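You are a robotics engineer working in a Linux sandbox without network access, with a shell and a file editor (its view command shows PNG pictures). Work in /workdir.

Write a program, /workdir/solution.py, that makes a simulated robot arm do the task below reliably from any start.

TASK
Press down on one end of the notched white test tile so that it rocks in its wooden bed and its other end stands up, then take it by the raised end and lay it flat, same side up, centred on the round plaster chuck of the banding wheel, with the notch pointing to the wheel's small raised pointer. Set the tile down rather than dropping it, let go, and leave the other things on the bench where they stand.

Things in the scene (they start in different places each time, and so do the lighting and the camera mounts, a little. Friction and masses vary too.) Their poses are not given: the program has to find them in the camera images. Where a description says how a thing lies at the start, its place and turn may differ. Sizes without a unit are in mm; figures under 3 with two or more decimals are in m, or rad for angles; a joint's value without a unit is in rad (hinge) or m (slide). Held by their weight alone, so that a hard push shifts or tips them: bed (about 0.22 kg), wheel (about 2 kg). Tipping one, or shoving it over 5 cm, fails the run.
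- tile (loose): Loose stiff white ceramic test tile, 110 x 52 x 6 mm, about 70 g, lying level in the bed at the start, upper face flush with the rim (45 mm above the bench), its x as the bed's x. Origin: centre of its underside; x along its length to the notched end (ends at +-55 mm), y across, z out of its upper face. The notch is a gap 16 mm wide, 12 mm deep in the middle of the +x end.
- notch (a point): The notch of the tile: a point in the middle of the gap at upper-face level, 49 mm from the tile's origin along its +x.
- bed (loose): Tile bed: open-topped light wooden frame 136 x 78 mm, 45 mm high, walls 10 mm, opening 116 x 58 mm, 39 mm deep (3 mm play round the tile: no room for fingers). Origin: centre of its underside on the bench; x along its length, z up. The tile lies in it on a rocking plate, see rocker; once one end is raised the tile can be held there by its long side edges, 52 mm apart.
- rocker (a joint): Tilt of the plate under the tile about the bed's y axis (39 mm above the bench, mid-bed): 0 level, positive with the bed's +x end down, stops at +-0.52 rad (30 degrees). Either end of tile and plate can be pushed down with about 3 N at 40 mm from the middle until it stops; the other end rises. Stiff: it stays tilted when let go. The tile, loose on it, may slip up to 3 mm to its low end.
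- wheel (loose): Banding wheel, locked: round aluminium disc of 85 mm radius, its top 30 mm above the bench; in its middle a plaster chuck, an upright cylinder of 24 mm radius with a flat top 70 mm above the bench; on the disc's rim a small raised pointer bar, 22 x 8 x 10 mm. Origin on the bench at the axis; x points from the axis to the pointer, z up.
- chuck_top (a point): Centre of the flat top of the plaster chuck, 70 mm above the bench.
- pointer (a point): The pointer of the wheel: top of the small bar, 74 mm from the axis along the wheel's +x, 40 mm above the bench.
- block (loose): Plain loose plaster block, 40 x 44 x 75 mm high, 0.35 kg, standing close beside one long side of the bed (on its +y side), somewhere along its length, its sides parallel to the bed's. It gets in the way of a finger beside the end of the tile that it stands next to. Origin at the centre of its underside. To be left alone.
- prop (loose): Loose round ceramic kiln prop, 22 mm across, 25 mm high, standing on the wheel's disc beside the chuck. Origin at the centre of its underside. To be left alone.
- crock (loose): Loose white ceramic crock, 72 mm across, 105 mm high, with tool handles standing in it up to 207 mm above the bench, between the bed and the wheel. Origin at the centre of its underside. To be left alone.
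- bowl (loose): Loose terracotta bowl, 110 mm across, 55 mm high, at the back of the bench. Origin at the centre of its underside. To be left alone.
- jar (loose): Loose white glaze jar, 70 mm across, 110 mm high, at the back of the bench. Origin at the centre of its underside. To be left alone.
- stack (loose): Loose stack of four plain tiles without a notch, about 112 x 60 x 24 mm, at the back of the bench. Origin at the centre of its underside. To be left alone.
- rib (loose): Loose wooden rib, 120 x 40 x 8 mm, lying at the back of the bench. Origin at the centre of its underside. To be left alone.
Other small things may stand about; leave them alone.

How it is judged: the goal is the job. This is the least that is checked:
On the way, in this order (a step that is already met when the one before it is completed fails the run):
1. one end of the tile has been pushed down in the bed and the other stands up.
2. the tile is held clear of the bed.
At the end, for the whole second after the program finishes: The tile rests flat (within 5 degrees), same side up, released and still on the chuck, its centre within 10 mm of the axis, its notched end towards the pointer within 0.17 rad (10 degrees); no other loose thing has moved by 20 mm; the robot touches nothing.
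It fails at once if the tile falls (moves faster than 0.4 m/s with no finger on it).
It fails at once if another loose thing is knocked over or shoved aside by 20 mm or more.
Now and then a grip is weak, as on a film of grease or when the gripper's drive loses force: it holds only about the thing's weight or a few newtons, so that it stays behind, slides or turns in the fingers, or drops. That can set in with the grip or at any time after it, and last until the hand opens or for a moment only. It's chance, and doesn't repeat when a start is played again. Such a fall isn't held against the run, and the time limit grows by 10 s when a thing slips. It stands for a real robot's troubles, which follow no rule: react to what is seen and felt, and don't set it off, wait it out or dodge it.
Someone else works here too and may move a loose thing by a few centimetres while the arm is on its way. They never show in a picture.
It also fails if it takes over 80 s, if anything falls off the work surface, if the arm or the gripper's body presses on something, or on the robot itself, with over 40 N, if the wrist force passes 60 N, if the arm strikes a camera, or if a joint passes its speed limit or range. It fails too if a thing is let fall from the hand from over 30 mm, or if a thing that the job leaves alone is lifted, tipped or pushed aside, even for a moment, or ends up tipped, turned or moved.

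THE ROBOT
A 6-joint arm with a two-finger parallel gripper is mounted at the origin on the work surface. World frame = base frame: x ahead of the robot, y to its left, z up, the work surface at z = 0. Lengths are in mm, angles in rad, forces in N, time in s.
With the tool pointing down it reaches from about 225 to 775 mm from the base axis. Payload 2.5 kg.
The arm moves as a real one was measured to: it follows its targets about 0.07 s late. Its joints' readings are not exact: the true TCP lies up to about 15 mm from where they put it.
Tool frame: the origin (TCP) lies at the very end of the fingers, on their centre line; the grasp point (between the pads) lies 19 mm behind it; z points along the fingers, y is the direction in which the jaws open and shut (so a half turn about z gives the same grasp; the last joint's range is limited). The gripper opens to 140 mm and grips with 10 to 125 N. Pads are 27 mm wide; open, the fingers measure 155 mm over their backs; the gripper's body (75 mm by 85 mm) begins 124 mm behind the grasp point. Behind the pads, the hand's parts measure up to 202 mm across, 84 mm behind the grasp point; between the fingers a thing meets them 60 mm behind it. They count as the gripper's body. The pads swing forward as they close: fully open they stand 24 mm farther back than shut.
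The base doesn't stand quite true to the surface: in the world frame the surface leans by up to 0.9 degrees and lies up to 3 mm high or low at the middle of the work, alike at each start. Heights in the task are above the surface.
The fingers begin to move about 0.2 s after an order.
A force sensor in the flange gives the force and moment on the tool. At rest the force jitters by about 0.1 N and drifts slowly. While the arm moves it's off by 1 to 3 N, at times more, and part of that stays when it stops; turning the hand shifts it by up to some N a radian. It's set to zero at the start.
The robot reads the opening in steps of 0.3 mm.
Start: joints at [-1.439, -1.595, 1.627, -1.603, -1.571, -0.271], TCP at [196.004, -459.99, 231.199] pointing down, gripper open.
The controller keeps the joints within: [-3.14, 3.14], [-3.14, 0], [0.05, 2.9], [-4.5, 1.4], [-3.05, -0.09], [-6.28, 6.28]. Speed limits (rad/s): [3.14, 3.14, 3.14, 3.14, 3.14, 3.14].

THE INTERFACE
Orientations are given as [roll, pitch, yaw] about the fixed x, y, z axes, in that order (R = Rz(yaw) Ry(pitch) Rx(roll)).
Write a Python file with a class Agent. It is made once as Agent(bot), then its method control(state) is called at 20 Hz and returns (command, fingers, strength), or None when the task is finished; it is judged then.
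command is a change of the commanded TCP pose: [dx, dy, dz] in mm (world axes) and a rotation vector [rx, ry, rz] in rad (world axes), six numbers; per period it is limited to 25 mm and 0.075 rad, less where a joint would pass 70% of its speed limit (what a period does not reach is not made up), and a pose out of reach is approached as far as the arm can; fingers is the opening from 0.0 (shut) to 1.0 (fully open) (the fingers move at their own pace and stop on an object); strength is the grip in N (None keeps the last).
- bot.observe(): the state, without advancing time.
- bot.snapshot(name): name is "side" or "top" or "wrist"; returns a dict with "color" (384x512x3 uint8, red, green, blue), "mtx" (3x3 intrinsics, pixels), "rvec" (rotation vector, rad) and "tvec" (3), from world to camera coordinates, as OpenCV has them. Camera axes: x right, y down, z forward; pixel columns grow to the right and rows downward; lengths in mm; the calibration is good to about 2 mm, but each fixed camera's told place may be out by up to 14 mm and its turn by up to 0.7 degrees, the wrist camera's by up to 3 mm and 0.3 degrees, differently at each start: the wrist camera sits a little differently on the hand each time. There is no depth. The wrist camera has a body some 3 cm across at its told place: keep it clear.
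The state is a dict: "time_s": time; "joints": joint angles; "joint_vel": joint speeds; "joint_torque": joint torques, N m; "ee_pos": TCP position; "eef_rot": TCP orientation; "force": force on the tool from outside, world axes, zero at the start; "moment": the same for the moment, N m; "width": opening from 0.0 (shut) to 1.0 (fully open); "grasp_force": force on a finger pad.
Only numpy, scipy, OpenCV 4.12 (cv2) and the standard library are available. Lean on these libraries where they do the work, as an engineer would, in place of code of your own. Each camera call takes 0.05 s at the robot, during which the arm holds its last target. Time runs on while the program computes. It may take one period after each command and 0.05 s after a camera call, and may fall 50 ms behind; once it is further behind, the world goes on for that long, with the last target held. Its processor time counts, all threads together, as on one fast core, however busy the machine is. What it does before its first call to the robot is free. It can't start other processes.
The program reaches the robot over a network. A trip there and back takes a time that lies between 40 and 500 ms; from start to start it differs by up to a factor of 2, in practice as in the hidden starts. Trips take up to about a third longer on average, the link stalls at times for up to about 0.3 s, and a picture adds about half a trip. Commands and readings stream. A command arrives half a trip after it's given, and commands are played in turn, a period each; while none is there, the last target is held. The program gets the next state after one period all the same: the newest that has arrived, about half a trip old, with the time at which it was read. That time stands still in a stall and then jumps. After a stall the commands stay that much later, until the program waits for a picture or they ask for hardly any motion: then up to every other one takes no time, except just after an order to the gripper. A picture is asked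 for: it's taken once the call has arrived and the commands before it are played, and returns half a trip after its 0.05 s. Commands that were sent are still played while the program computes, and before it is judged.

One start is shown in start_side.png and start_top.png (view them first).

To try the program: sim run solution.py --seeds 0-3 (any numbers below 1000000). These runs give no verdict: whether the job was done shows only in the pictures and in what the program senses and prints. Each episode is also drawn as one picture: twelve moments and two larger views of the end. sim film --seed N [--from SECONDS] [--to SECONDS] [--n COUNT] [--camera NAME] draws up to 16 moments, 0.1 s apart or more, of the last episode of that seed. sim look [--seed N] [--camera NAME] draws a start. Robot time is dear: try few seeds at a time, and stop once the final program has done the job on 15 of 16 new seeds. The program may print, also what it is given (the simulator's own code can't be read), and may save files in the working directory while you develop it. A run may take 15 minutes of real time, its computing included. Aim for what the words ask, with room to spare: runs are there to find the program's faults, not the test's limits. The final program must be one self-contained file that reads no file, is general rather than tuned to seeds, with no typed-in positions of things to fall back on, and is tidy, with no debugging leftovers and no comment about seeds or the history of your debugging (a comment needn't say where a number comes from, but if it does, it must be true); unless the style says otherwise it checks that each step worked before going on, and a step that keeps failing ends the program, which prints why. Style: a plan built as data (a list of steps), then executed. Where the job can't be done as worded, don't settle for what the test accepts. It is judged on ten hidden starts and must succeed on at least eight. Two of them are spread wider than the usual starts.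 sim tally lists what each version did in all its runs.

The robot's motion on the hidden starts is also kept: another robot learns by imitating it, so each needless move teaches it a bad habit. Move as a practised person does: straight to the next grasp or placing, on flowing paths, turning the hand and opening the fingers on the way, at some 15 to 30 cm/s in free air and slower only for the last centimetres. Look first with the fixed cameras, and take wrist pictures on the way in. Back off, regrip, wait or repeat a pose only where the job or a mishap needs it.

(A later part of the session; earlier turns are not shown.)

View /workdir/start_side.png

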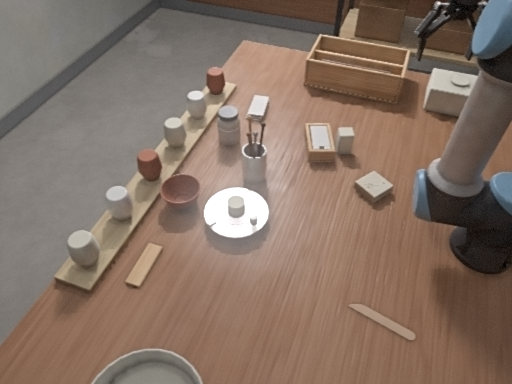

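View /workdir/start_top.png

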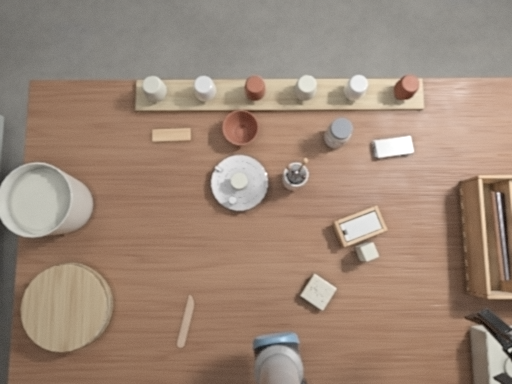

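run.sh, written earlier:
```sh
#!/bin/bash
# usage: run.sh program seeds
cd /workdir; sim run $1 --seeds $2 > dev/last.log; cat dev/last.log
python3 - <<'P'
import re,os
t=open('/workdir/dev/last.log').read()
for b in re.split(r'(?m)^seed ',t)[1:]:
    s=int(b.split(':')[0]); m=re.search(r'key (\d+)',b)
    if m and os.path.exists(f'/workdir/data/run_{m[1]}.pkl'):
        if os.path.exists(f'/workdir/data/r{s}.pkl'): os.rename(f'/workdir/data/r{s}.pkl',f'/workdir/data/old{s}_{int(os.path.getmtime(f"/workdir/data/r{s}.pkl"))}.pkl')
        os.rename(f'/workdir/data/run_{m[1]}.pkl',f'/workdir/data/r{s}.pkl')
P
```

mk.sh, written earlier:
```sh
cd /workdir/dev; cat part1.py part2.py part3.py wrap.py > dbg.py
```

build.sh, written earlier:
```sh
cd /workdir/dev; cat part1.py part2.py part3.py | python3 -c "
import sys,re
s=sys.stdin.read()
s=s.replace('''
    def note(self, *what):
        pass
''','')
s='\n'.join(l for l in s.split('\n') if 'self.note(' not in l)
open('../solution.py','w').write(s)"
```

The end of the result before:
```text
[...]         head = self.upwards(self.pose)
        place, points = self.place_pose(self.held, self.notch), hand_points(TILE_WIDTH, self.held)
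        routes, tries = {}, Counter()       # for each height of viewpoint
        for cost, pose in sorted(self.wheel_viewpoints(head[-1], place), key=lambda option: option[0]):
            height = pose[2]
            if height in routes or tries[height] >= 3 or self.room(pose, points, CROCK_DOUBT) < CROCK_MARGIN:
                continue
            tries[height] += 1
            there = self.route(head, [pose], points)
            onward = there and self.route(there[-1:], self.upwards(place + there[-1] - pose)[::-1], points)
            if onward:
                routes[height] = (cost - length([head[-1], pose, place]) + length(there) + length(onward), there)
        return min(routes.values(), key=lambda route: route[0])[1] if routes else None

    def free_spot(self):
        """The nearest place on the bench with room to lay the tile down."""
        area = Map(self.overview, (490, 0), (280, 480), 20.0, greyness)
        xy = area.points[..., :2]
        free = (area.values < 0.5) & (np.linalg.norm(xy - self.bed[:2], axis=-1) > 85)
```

```bash
cd /workdir/dev && python3 - <<'P'
p=open('part2.py').read()
if not p.startswith('\n\n'):
    p='\n'+p
open('part2.py','w').write(p)
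s=open('part3.py').read()
s=s.replace('''        workspace = (520, 0), (300, 520)
        bed, wheel = find_bed(top, *workspace), find_wheel(top, *workspace, 0.0, 10)''','''        bed, wheel = find_bed(top, *SEARCH_AREA), find_wheel(top, *SEARCH_AREA, 0.0, 10)''')
s=s.replace('''MAX_FAILURES = 3
''','''SEARCH_AREA = (520, 0), (300, 520)  # centre and half size: the bench ahead of the arm
MAX_FAILURES = 3
''')
open('part3.py','w').write(s)
P
sh build.sh; sh mk.sh; cd ..; grep -n -B3 -A2 -- '---- paths' solution.py; grep -n SEARCH_AREA solution.py; python3 -c "import solution"; sim run solution.py --seeds 200-203
```

```text
445-    return bearings[np.argmax(np.sqrt(abs(a - b)) + np.sqrt(abs(c - d)))]
446-
447-
448:# ---------------------------------------------------------------- paths
449-
450-CRUISE, TURN_RATE, JOINT_RATE, ACCELERATION = 280.0, 1.35, 1.8, 800.0
598:SEARCH_AREA = (520, 0), (300, 520)  # centre and half size: the bench ahead of the arm
965:        bed, wheel = find_bed(top, *SEARCH_AREA), find_wheel(top, *SEARCH_AREA, 0.0, 10)
seed 200: ran (15.09 s, 0.06 s of it while the program computed)
  peaks (forces smoothed over 0.04 s; joint_speed as a share of its limit): {'wrist_N': 7.25, 'joint_speed': 0.52}
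  printed:
    The tile lies on the chuck, 0.5 mm from the axis.
seed 201: ran (15.49 s, 0.17 s of it while the program computed)
  peaks (forces smoothed over 0.04 s; joint_speed as a share of its limit): {'wrist_N': 7.99, 'joint_speed': 0.39}
  printed:
    The tile lies on the chuck, 0.6 mm from the axis.
seed 202: ran (15.46 s, 0.12 s of it while the program computed)
  peaks (forces smoothed over 0.04 s; joint_speed as a share of its limit): {'wrist_N': 6.11, 'joint_speed': 0.43}
  printed:
    The tile lies on the chuck, 0.2 mm from the axis.
seed 203: ran (16.38 s, 0.1 s of it while the program computed)
  peaks (forces smoothed over 0.04 s; joint_speed as a share of its limit): {'wrist_N': 10.63, 'joint_speed': 0.48}
  printed:
    The tile lies on the chuck, 0.4 mm from the axis.
seed 200 drawn, picture: /workdir/pics/film_40_200.png
seed 201 drawn, picture: /workdir/pics/film_40_201.png
seed 202 drawn, picture: /workdir/pics/film_40_202.png
seed 203 drawn, picture: /workdir/pics/film_40_203.png
4 run
```

View /workdir/pics/film_40_200.png

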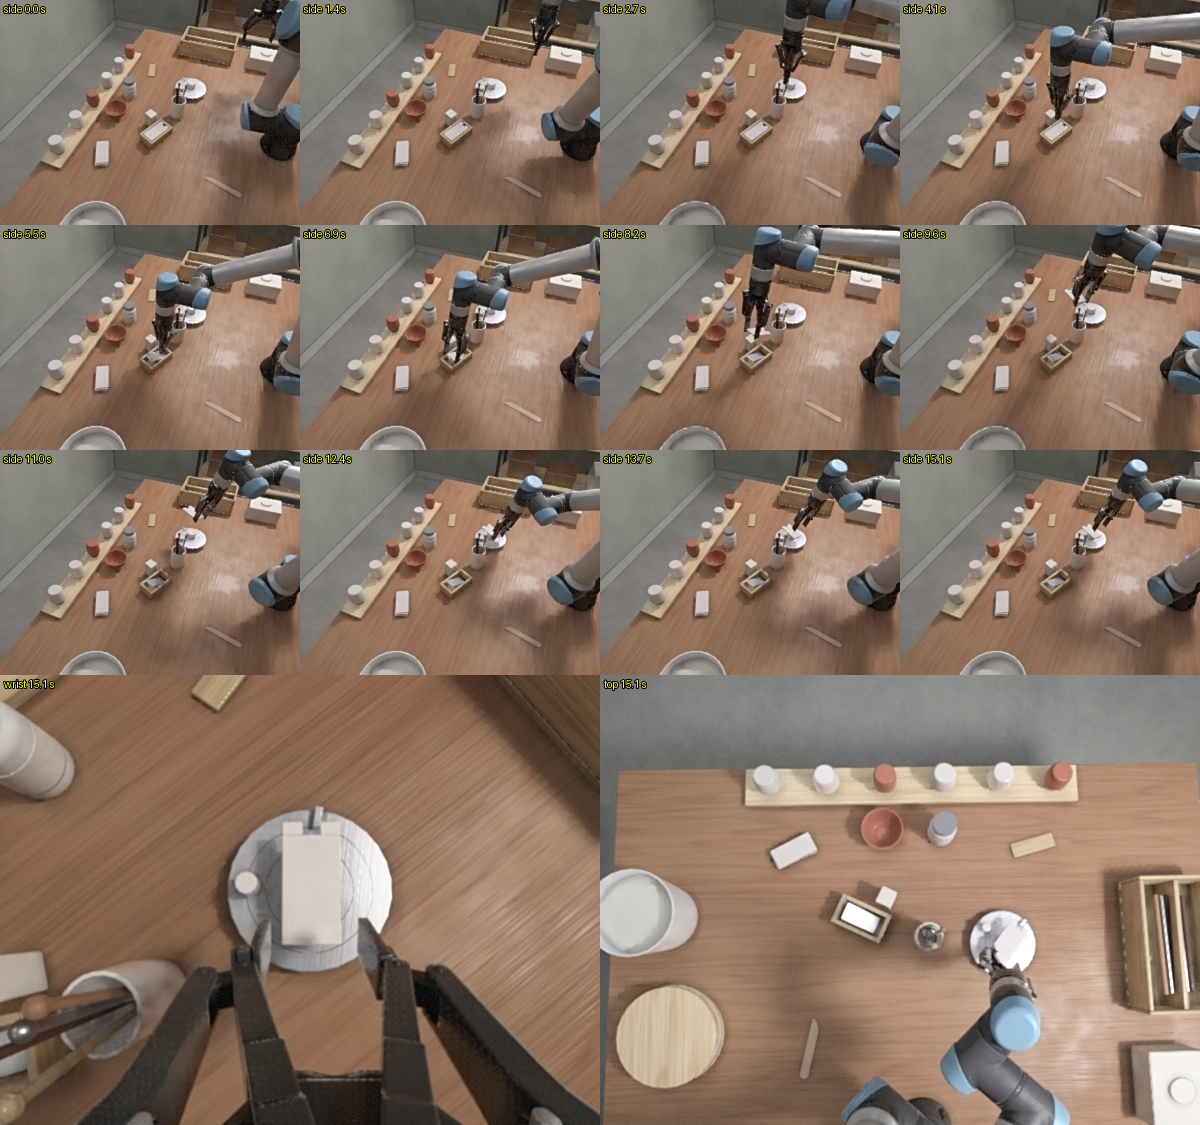

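```bash
cd /workdir && cat > dev/crop.py <<'P'
import sys,cv2,glob,numpy as np,os
rows=[]
for s in sys.argv[1:]:
    f=max(glob.glob(f'/workdir/pics/film_*_{s}.png'),key=os.path.getmtime)
    im=cv2.imread(f)
    w=cv2.resize(im[755:1025,165:455],None,fx=1.8,fy=1.8,interpolation=cv2.INTER_CUBIC)
    t=im[700:1100,700:1150]; t=cv2.resize(t,(int(450*w.shape[0]/400),w.shape[0]))
    cv2.putText(w,s,(5,25),0,0.8,(0,255,255),2)
    rows.append(np.hstack([w,t]))
while len(rows)%2: rows.append(rows[0]*0)
cv2.imwrite('/workdir/pics/a.png',np.vstack([np.hstack(rows[i:i+2]) for i in range(0,len(rows),2)]))
P
python3 dev/crop.py 200 201 202 203
```

View /workdir/pics/a.png

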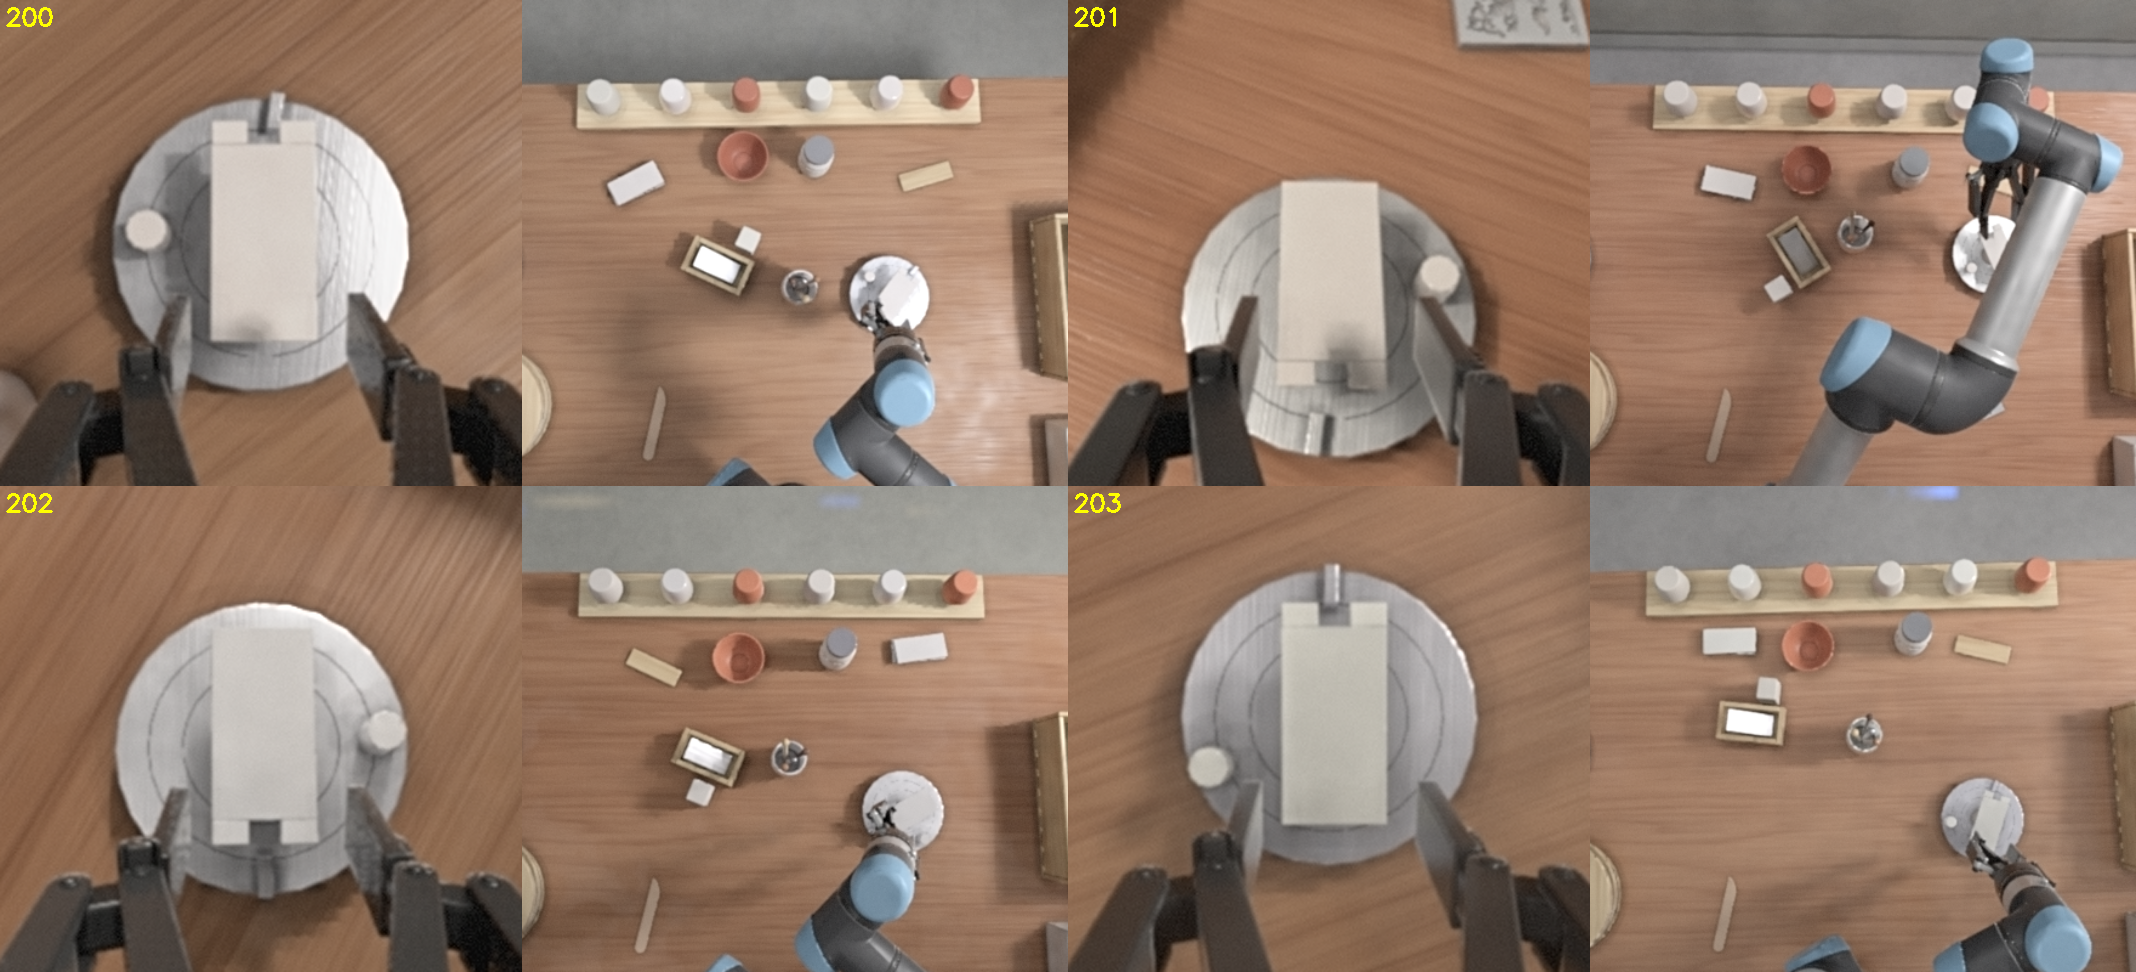

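```bash
cd /workdir && python3 - <<'P'
import cv2,numpy as np
o=[]
for s in (200,201):
    im=cv2.imread(f'pics/film_40_{s}.png')
    c=im[795:875,270:350] if s==200 else im[945:1025,270:350]
    o.append(cv2.resize(c,None,fx=8,fy=8,interpolation=cv2.INTER_CUBIC))
cv2.imwrite('pics/a.png',np.hstack(o))
P
ls data dev; cat dev/wrap.py; cat dev/show.py
```

View /workdir/pics/a.png

```text
data:
e0.pkl
e1.pkl
old25_1799219662.pkl
old6_1799218599.pkl
r0.pkl
r1.pkl
r10.pkl
r103.pkl
r156.pkl
r2.pkl
r20.pkl
r21.pkl
r22.pkl
r23.pkl
r24.pkl
r25.pkl
r3.pkl
r4.pkl
r5.pkl
r6.pkl
s000.pkl
s001.pkl
s002.pkl
s003.pkl
s004.pkl
s005.pkl
s006.pkl
s007.pkl
s008.pkl
s009.pkl
s010.pkl
s011.pkl

dev:
build.sh
cap.log
cap.py
coarse.py
crop.py
dbg.py
explore.py
explore_body.py
last.log
lay.pkl
lib.py
mk.sh
part1.py
part1x.py
part2.py
part3.py
run.sh
show.py
show2.py
t1.py
t10.py
t11.py
t12.py
t13.py
t2.py
t3.py
t4.py
t5.py
t6.py
t7.py
t8.py
t9.out
t9.py
ta.py
tail.tmp
tamper.py
tamper2.py
tb.py
tc.py
td.py
te.py
tf.py
util.py
vis.py
wrap.py

import pickle, time
np.set_printoptions(precision=3,suppress=True,linewidth=170)
_Agent=Agent
class _Bot:
    def __init__(s,bot,ag): s.bot=bot; s.ag=ag
    def observe(s): return s.bot.observe()
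    def snapshot(s,n):
        d=s.bot.snapshot(n); a=s.ag
        a.shots.append((a.tag,n,d,s.bot.observe(),{k:np.copy(getattr(a,k)) for k in('pose','bed','tile','wheel','crock','held','notch','mount','told_mount','lens')})); return d
class Agent(_Agent):
    def __init__(s,bot):
        s.shots=[]; s.log=[]; s.tag=''; s.real=bot; s.weak=False
        super().__init__(_Bot(bot,s))
        for p in s.plans.values():
            for i,st in enumerate(p): p[i]=st._replace(action=s.tagged(st))
    def tagged(s,st):
        def f():
            s.tag=st.action.__name__; s.times.append('%s %.1f'%(s.tag,s.state['time_s'])); return (yield from st.action())
        return f
    times=[]
    def note(s,*w): print('%.2f'%s.state['time_s'],*[round(float(x),3) if isinstance(x,(float,np.floating)) else x for x in w])
    def control(s,st):
        try: r=super().control(st)
        except Exception:
            import traceback; print(traceback.format_exc()); r=None
        r=s.tamper(r) if r is not None else r
        s.log.append((s.tag,st,s.pose.copy(),s.opening))
        w=40<st['width']*140<54 and st['grasp_force']<20 and s.tag in('carry','line_up','set_down')
        if w and not s.weak: print('%.2f WEAK force'%st['time_s'],st['grasp_force'])
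        s.weak=w
        if r is None:
            key='%d'%(abs(s.shots[0][2]['tvec'][0])*1000); print('key',key,', '.join(s.times))
            s.bot.snapshot('top')
            pickle.dump((s.log,s.shots),open('/workdir/data/run_%s.pkl'%key,'wb'))
        return r
    def tamper(s,r): return r
import sys
from util import *
rows=[]
for s in sys.argv[1:]:
    log,sh=run(int(s))
    w=[cv2.resize(x[2]['color'][60:300,146:386,::-1],None,fx=1.5,fy=1.5,interpolation=cv2.INTER_CUBIC) for x in sh if x[1]=='wrist'][1:]
    w=(w+[w[0]*0]*10)[:5 if len(w)<=5 else 10]
    rows+=[np.hstack(w[i:i+5]) for i in range(0,len(w),5)]
cv2.imwrite('../pics/a.png',np.vstack(rows))
```

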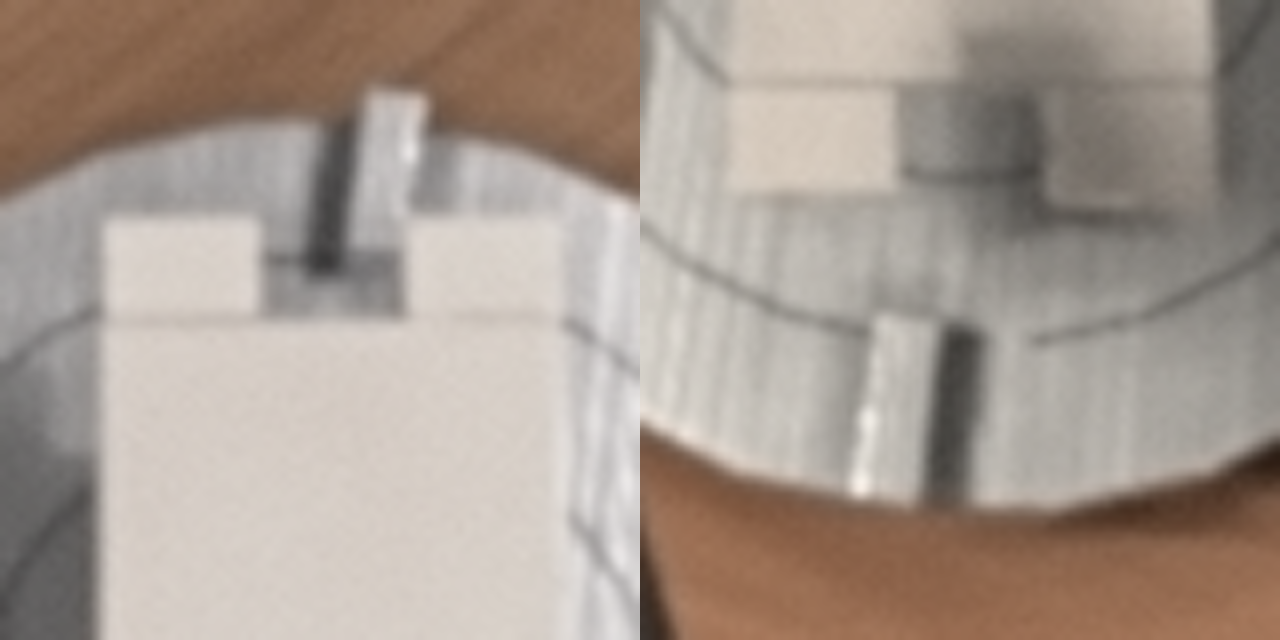

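```bash
cd /workdir/dev && ./run.sh dev/dbg.py 200,201; cat util.py; cat t11.py t13.py | head -90
```

```text
seed 200: ran (15.42 s, 0.26 s of it while the program computed)
  peaks (forces smoothed over 0.04 s; joint_speed as a share of its limit): {'wrist_N': 6.89, 'joint_speed': 0.52}
  printed:
    0.00 pads [ 2.047 -0.316  0.887] 1.0
    3.88 bed [539.94  144.303  49.235  -2.028  -0.      0.   ] 1.0 [14.099  8.876 10.235  0.002 -0.     0.   ]
    3.88 block [37.06  73.806 36.   ] [-0.949 -1.016  0.   ] 0.705 1
    5.33 touch 55.235 55.235 40.749
    6.42 tilted [-2.259 -0.204  0.114  0.017 -0.015 -0.01 ] 0.973
    9.97 held [42.97  -0.383 -7.459 -0.005  0.33   0.   ] 0.882 [ 3.245 -0.383 -2.111 -0.005 -0.006  0.   ]
    9.97 wheel [ 466.283 -223.559   15.255    5.607    0.      -0.   ] 0.628 0.025 321 321
    11.70 held [42.811 -0.167 -9.03  -0.008  0.336  0.002] 0.806 [-0.159  0.216 -1.571 -0.003  0.006  0.002]
    11.70 wheel2 [ 463.933 -225.604   11.931    5.607    0.      -0.   ] 0.987 [-2.35  -2.045 -3.324 -0.     0.    -0.   ]
    12.70 laid -1.0 -2.269
    13.89 final [ 0.517 -0.172 -0.076  0.003 -0.004 -0.002] 0.83
    The tile lies on the chuck, 0.5 mm from the axis.
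    key 44648 survey 0.0, go_to_bed 0.0, press 3.9, go_to_raised_end 5.3, take 6.4, carry 7.4, line_up 10.0, set_down 11.7, let_go 12.7
seed 201: ran (15.56 s, 0.19 s of it while the program computed)
  peaks (forces smoothed over 0.04 s; joint_speed as a share of its limit): {'wrist_N': 9.14, 'joint_speed': 0.39}
  printed:
    0.00 pads [ 0.443 -0.635  0.986] 1.0
    4.17 bed [576.568 120.572  48.587  -2.576   0.002   0.   ] 1.0 [ 6.05  -7.92   9.587 -0.008  0.002  0.   ]
    4.17 block [ 45.784 -76.036  36.   ] [-0.071  0.062 -0.   ] 0.642 -1
    5.67 touch 54.587 54.587 40.101
    6.95 tilted [ 0.115 -0.614 -1.345  0.011 -0.001 -0.006] 1.0
    10.35 held [ 39.218   0.12  -12.03    0.002   0.53    0.002] 0.957 [ 0.421  0.12  -1.057  0.002  0.011  0.002]
    10.35 wheel [ 576.151 -297.846   15.118    0.384   -0.      -0.   ] 0.247 0.015 22 22
    11.97 held [ 39.174  -0.021 -11.542   0.004   0.531   0.004] 1.0 [-0.044 -0.142  0.488  0.002  0.001  0.002]
    11.97 wheel2 [ 575.909 -298.907   11.977    0.384   -0.      -0.   ] 0.944 [-0.242 -1.061 -3.142  0.    -0.     0.   ]
    12.88 laid 0.01 -1.193
    14.06 final [-0.368  0.276 -0.021 -0.001 -0.008  0.001] 0.812
    The tile lies on the chuck, 0.5 mm from the axis.
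    key 51502 survey 0.0, go_to_bed 0.0, press 4.2, go_to_raised_end 5.7, take 7.0, carry 7.9, line_up 10.3, set_down 12.0, let_go 12.9
seed 200 drawn, picture: /workdir/pics/film_42_200.png
seed 201 drawn, picture: /workdir/pics/film_42_201.png
2 run
import pickle,cv2,numpy as np
np.set_printoptions(precision=3,suppress=True,linewidth=150)
def load(s): return pickle.load(open(f'/workdir/data/s{s:03d}.pkl','rb'))
def ortho(c,z,x0,x1,y0,y1,res):
    X,Y=np.meshgrid(np.arange(x1,x0,-res),np.arange(y1,y0,-res),indexing='ij')
    P=np.stack([X,Y,np.full_like(X,z)],-1).astype(float)
    R=cv2.Rodrigues(c['rvec'])[0]; q=(P@R.T+c['tvec'])@c['mtx'].T
    return cv2.remap(c['color'],(q[...,0]/q[...,2]).astype('f4'),(q[...,1]/q[...,2]).astype('f4'),cv2.INTER_CUBIC)[...,::-1]
def run(s): return pickle.load(open(f'/workdir/data/r{s}.pkl','rb'))
from lib import *
for s in range(7):
    log,sh=run(s)
    for x in sh[2:-1]:
        iw,ih,h=views(x); m=x[4]; n=int(sh[-1][4]['notch']); o=tile_outline(n)
        if x[0]=='go_to_bed':
            g=tile_guesses(iw,m['bed'][:2],(80,80),39,1)[0]; g[3]=h[3]+wrap(2*(g[3]-h[3]))/2
            f=fit_tile(iw,o,g,(10,10,10,.2,.01,.01),10); r=f.pose-g
        elif x[0]=='go_to_raised_end':
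            e=shifted(shifted(m['bed'],pitch=.52),x=7); o=o[o[:,0,0]<30]; f=fit_tile(iw,o,e,(2,2,1,.05,.04,FIXED),5); r=relative(f.pose,e)
        elif x[0]=='let_go':
            goal=m['wheel']+[0,0,70,0 if n>0 else np.pi,0,0]; f=fit_tile(iw,o,goal,(5,5,2,.1,.02,.02),6,True); r=relative(f.pose,goal)
        else:
            f=fit_tile(ih,o,m['held'],(3,1,3,.01,.05,.01),5,True); r=f.pose
        print(s,x[0],r,round(f.support,2))
from lib import *
log,sh=run(25)
x=[x for x in sh if x[0]=='carry'][0]; iw,ih,h=views(x); m=x[4]
ih.hide(apply(frame(m['held']),TILE_CORNERS)); iw.hidden=ih.hidden
iw.hide(np.r_[m['crock'],11]+box((-45,45),(-45,45),(105,207)))
f=find_wheel(iw,m['wheel'][:2],(110,110),m['wheel'][2],10); print(f,m['wheel'],h)
cv2.imwrite('../pics/b.png',draw(iw,np.r_[apply(frame(f.pose),DISC_EDGES[:,0]),apply(frame(m['wheel']),DISC_EDGES[::6,0])],(0,384,0,512),2))
```

```bash
cd /workdir/dev && cat lib.py; cat > t14.py <<'P'
from lib import *
import glob
cases=[]
for s in (0,1,2,3,4,5,6,10,103,156,20,21,22,23,24,25,200,201):
    log,sh=run(s)
    fin=sh[-1][4]['wheel']
    for tag in('carry','line_up','let_go'):
        xs=[x for x in sh if x[0]==tag and x[1]=='wrist']
        if not xs: continue
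        x=xs[-1]; iw,ih,h=views(x); m=x[4]
        if tag!='let_go': ih.hide(apply(frame(m['held']),TILE_CORNERS)); iw.hidden=ih.hidden
        else: iw.hide(apply(frame(fin+[0,0,70,0,0,0]),TILE_CORNERS))
        w=fit_disc(iw,fin,10,(10,5,3,2)).pose
        cases.append((s,tag,iw.image,iw.mtx,iw.extrinsic,iw.hidden,w))
pickle.dump(cases,open('ptr.pkl','wb'))
P
python3 t14.py; cat > t15.py <<'P'
from lib import *
import sys
cases=pickle.load(open('ptr.pkl','rb'))
def mkview(c):
    v=View(c[2],c[3],c[4]); v.hidden=c[5]; return v
def patch(v,w,marks):
    X,Y=np.meshgrid(np.arange(100,50,-.25),np.arange(22,-22,-.25),indexing='ij')
    P=apply(frame(w),np.stack([X,Y,0*X+40],-1)); im=v.colors(P)[...,::-1].copy()
    im[~v.sees(P)]*=[.6,.6,1]
    im=im.clip(0,255).astype('u1')
    for b,col in marks:
        d=b-w[3]
        for r in (58,93): cv2.circle(im,(int((22-r*np.sin(d))*4),int((100-r*np.cos(d))*4)),2,col,-1)
    return im
if __name__=='__main__':
    ims=[]
    for c in cases:
        v=mkview(c); w=c[6]; im=patch(v,w,[(w[3],(0,0,255))]); cv2.putText(im,f'{c[0]} {c[1][:4]}',(2,12),0,.45,(0,255,255),1); ims.append(im)
    while len(ims)%9: ims.append(ims[0]*0)
    cv2.imwrite('../pics/a.png',np.vstack([np.hstack(ims[i:i+9]) for i in range(0,len(ims),9)]))
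P
python3 t15.py
```

View /workdir/pics/a.png

```text
from util import *
exec(open('/workdir/dev/part1.py').read()+open('/workdir/dev/part2.py').read()+open('/workdir/dev/part3.py').read())
def views(sh):
    tag,n,d,st,m=sh; told=View.of(d); hand=np.linalg.inv(told.extrinsic)@m['told_mount']
    ih=View(told.image,m['lens'],m['mount'])
    for p in finger_parts(st['width']*140): ih.hide(p)
    iw=View(told.image,m['lens'],m['mount']@np.linalg.inv(hand)); iw.hidden=ih.hidden.copy()
    return iw,ih,pose_of(hand)
def draw(v,pts,crop=(60,300,146,386),k=3,mask=True):
    im=v.image[...,::-1].astype('u1').copy()
    if mask: im[v.hidden>0,2]//=2
    im=cv2.resize(im[crop[0]:crop[1],crop[2]:crop[3]],None,fx=k,fy=k,interpolation=cv2.INTER_CUBIC)
    for q in v.project(pts): cv2.circle(im,tuple(int(x) for x in (q-[crop[2],crop[0]]+.5)*k),1,(0,0,255),-1)
    return im
```

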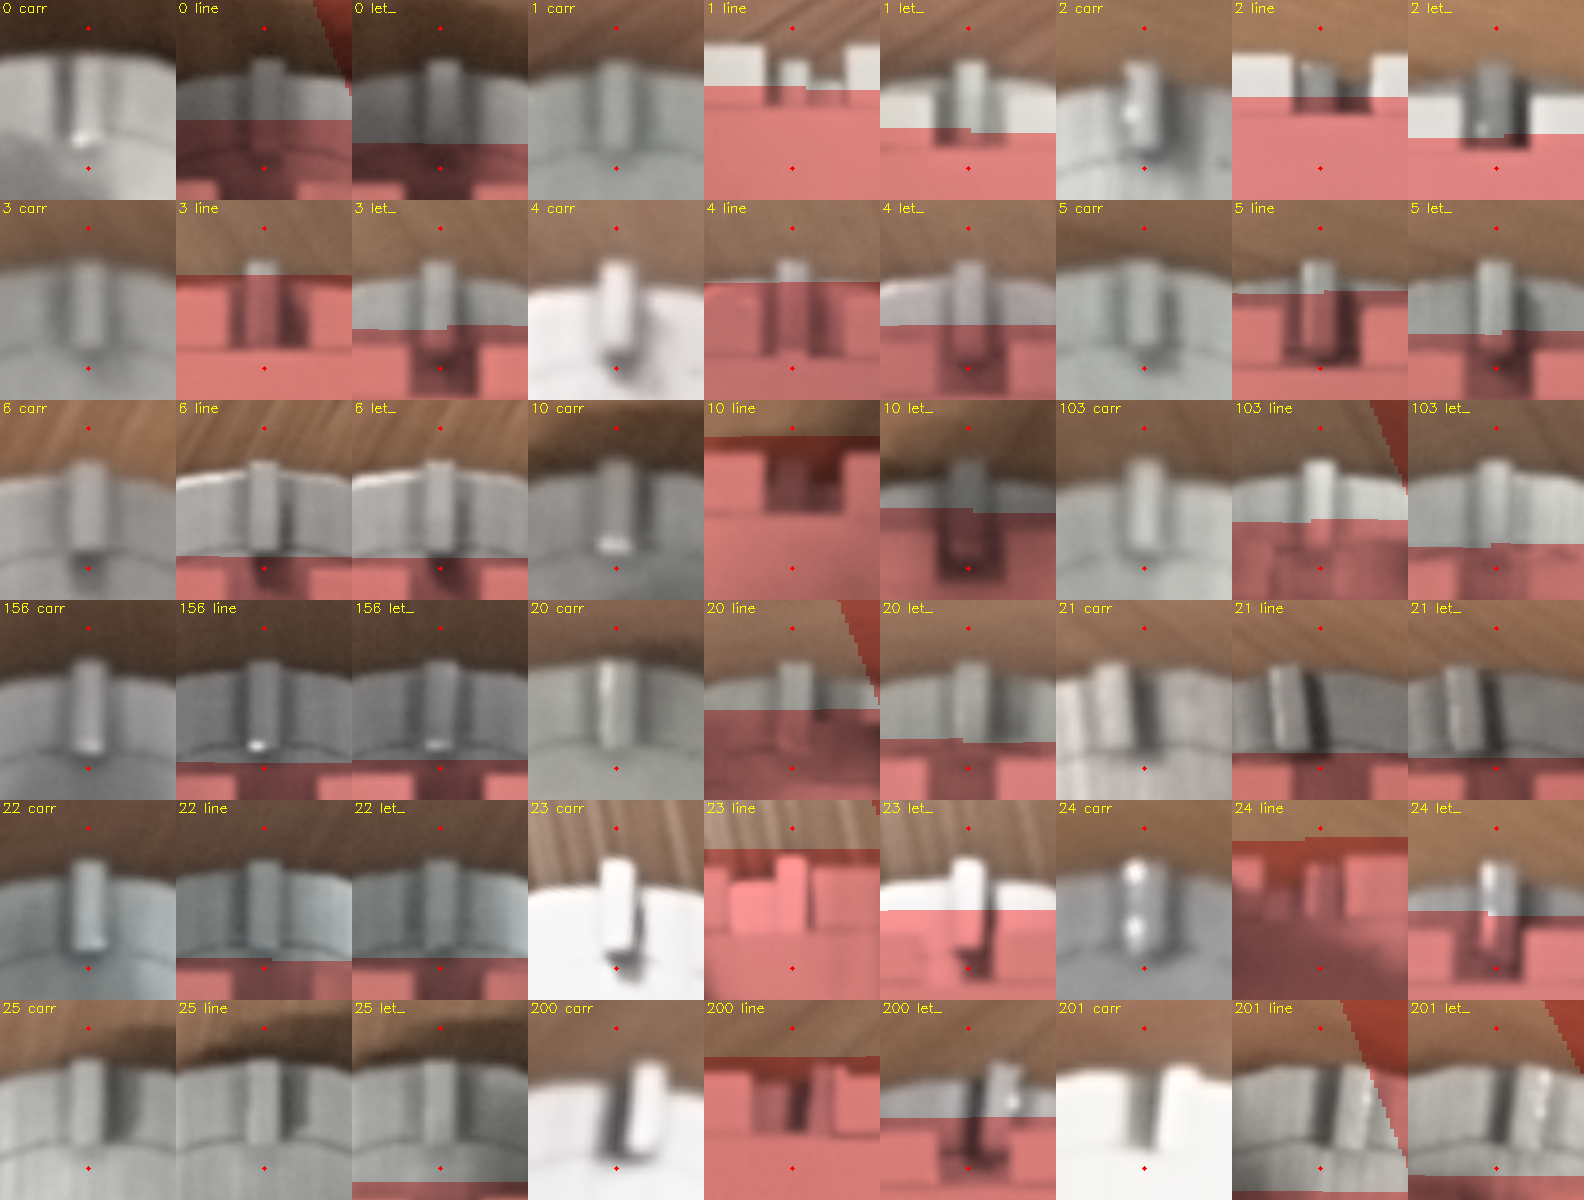

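```bash
cd /workdir/dev && cat > t16.py <<'P'
from t15 import *
def scores(view,wheel,rough):
    bearings = rough + np.radians(np.arange(-10, 10.1, 0.25))
    frames = frame(np.c_[np.tile(wheel[:3], (len(bearings), 1)), bearings, 0 * bearings, 0 * bearings])
    def steps(xs):
        a,b,c,d=(blueness(view.colors(apply(frames, box(xs, (y,), (POINTER_Z,))))).mean(1) for y in (-5.5,-2.5,2.5,5.5))
        return np.array([b-a,c-d])
    s=steps(range(65,82,2)); t=steps((83,84,85))
    r=lambda x:np.sign(x)*np.sqrt(abs(x))
    return bearings, r(s).sum(0), r(t.min(0))
truth={21:6,200:-5.5,201:-6}
for c in cases:
    v=mkview(c); w=c[6]
    tr=w[3]+np.radians(truth.get(c[0],0))
    vis=v.sees(apply(frame(np.r_[w[:3],tr,0,0]),box((66,84),(-10,10),(40,)))).all()
    if c[1]=='let_go' or not vis: continue
    ev=pointer_evidence(v,w); rough=BEARINGS[ev.argmax()]
    if abs(wrap(rough-tr))>.3: print('rough off',end=' '); rough=tr
    b,s,t=scores(v,w,rough); out=''
    for k in (0,1,2):
        sc=s+k*t; i=sc.argmax(); far=abs(b-b[i])>np.radians(4)
        out+='  | %5.1f  %5.1f %5.1f'%(np.degrees(wrap(b[i]-tr)),sc[i],sc[far].max())
    print('%4d %-8s rough %5.1f ev %.2f'%(c[0],c[1],np.degrees(wrap(rough-tr)),ev.max()),out)
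P
python3 t16.py
```

```text
   0 carry    rough   5.5 ev 0.22   |   0.0   12.3   8.9  |   0.3   16.7   9.5  |   0.5   21.3  10.6
   1 carry    rough  -1.5 ev 0.25   |   0.0   11.3   3.5  |   0.0   16.5   3.6  |   0.3   21.7   5.2
   2 carry    rough  -6.0 ev 0.33   |   0.2   14.4   6.5  |   0.5   20.2   7.4  |   0.5   26.1   8.5
   3 carry    rough  -2.8 ev 0.22   |  -0.0   10.9   3.3  |  -0.0   15.6   5.1  |  -0.0   20.2   7.6
   4 carry    rough  -4.8 ev 0.18   |  -0.0   13.0   5.5  |  -0.0   19.4   5.6  |  -0.0   25.7   6.2
   5 carry    rough  -2.8 ev 0.29   |  -0.0   11.8   5.7  |   0.2   16.7   8.4  |   0.5   21.5  11.0
   6 carry    rough   1.5 ev 0.21   |   0.0   11.2   1.5  |   0.0   16.9  -0.5  |   0.0   22.6  -2.4
   6 line_up  rough  -1.5 ev 0.24   |   0.0   11.7   6.6  |   0.0   18.9   8.2  |   0.0   26.0   9.8
  10 carry    rough  -4.0 ev 0.26   |  -0.3   11.5   6.3  |  -0.3   17.6   7.9  |  -0.3   23.7  10.0
 103 carry    rough  -1.2 ev 0.24   |  -0.5   12.2   5.1  |  -0.5   18.7   6.5  |  -0.5   25.2   7.9
 156 carry    rough  -1.7 ev 0.24   |   0.0   11.5   2.7  |  -0.2   18.5   3.1  |  -0.2   25.6   3.6
 156 line_up  rough   1.3 ev 0.30   |   0.0   12.0   5.6  |   0.0   18.4   3.9  |   0.0   24.8   5.7
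  20 carry    rough   1.5 ev 0.27   |   0.0   14.0   6.6  |  -0.2   20.1   5.3  |  -0.2   26.2   4.0
  21 carry    rough  -6.0 ev 0.46   |  -0.3   14.7   9.4  |  -0.3   21.7  11.6  |  -0.0   28.8  13.8
  21 line_up  rough  -4.0 ev 0.40   |   0.2   16.1   7.2  |   0.2   21.8   6.0  |   0.2   27.6   5.0
  22 carry    rough  -2.5 ev 0.24   |   0.0   13.9   3.6  |  -0.2   21.5   1.6  |  -0.2   29.1  -0.3
  22 line_up  rough   2.5 ev 0.23   |   0.0   11.7   5.6  |   0.0   18.8   5.8  |   0.0   25.9   6.6
  23 carry    rough  -5.3 ev 0.16   |  -0.0   15.7   9.3  |  -0.0   26.1   7.1  |  -0.0   36.5   9.0
  24 carry    rough  -4.5 ev 0.24   |  -0.0   14.1   4.2  |  -0.3   19.3   6.0  |  -0.3   24.7   7.9
  25 carry    rough  -6.0 ev 0.45   |   0.3   13.9   7.3  |   0.3   21.5  10.7  |   0.3   29.0  14.2
  25 line_up  rough  -4.0 ev 0.39   |   0.0   14.8   7.7  |   0.0   21.3  11.7  |   0.0   27.8  15.9
 200 carry    rough   5.2 ev 0.55   |  -0.3   16.4   9.1  |  -0.3   24.3   7.6  |  -0.3   32.2   6.3
 201 carry    rough   6.0 ev 0.17   |   0.3   12.7   8.2  |  -0.2   19.7   9.9  |  -0.2   26.9  12.5
```

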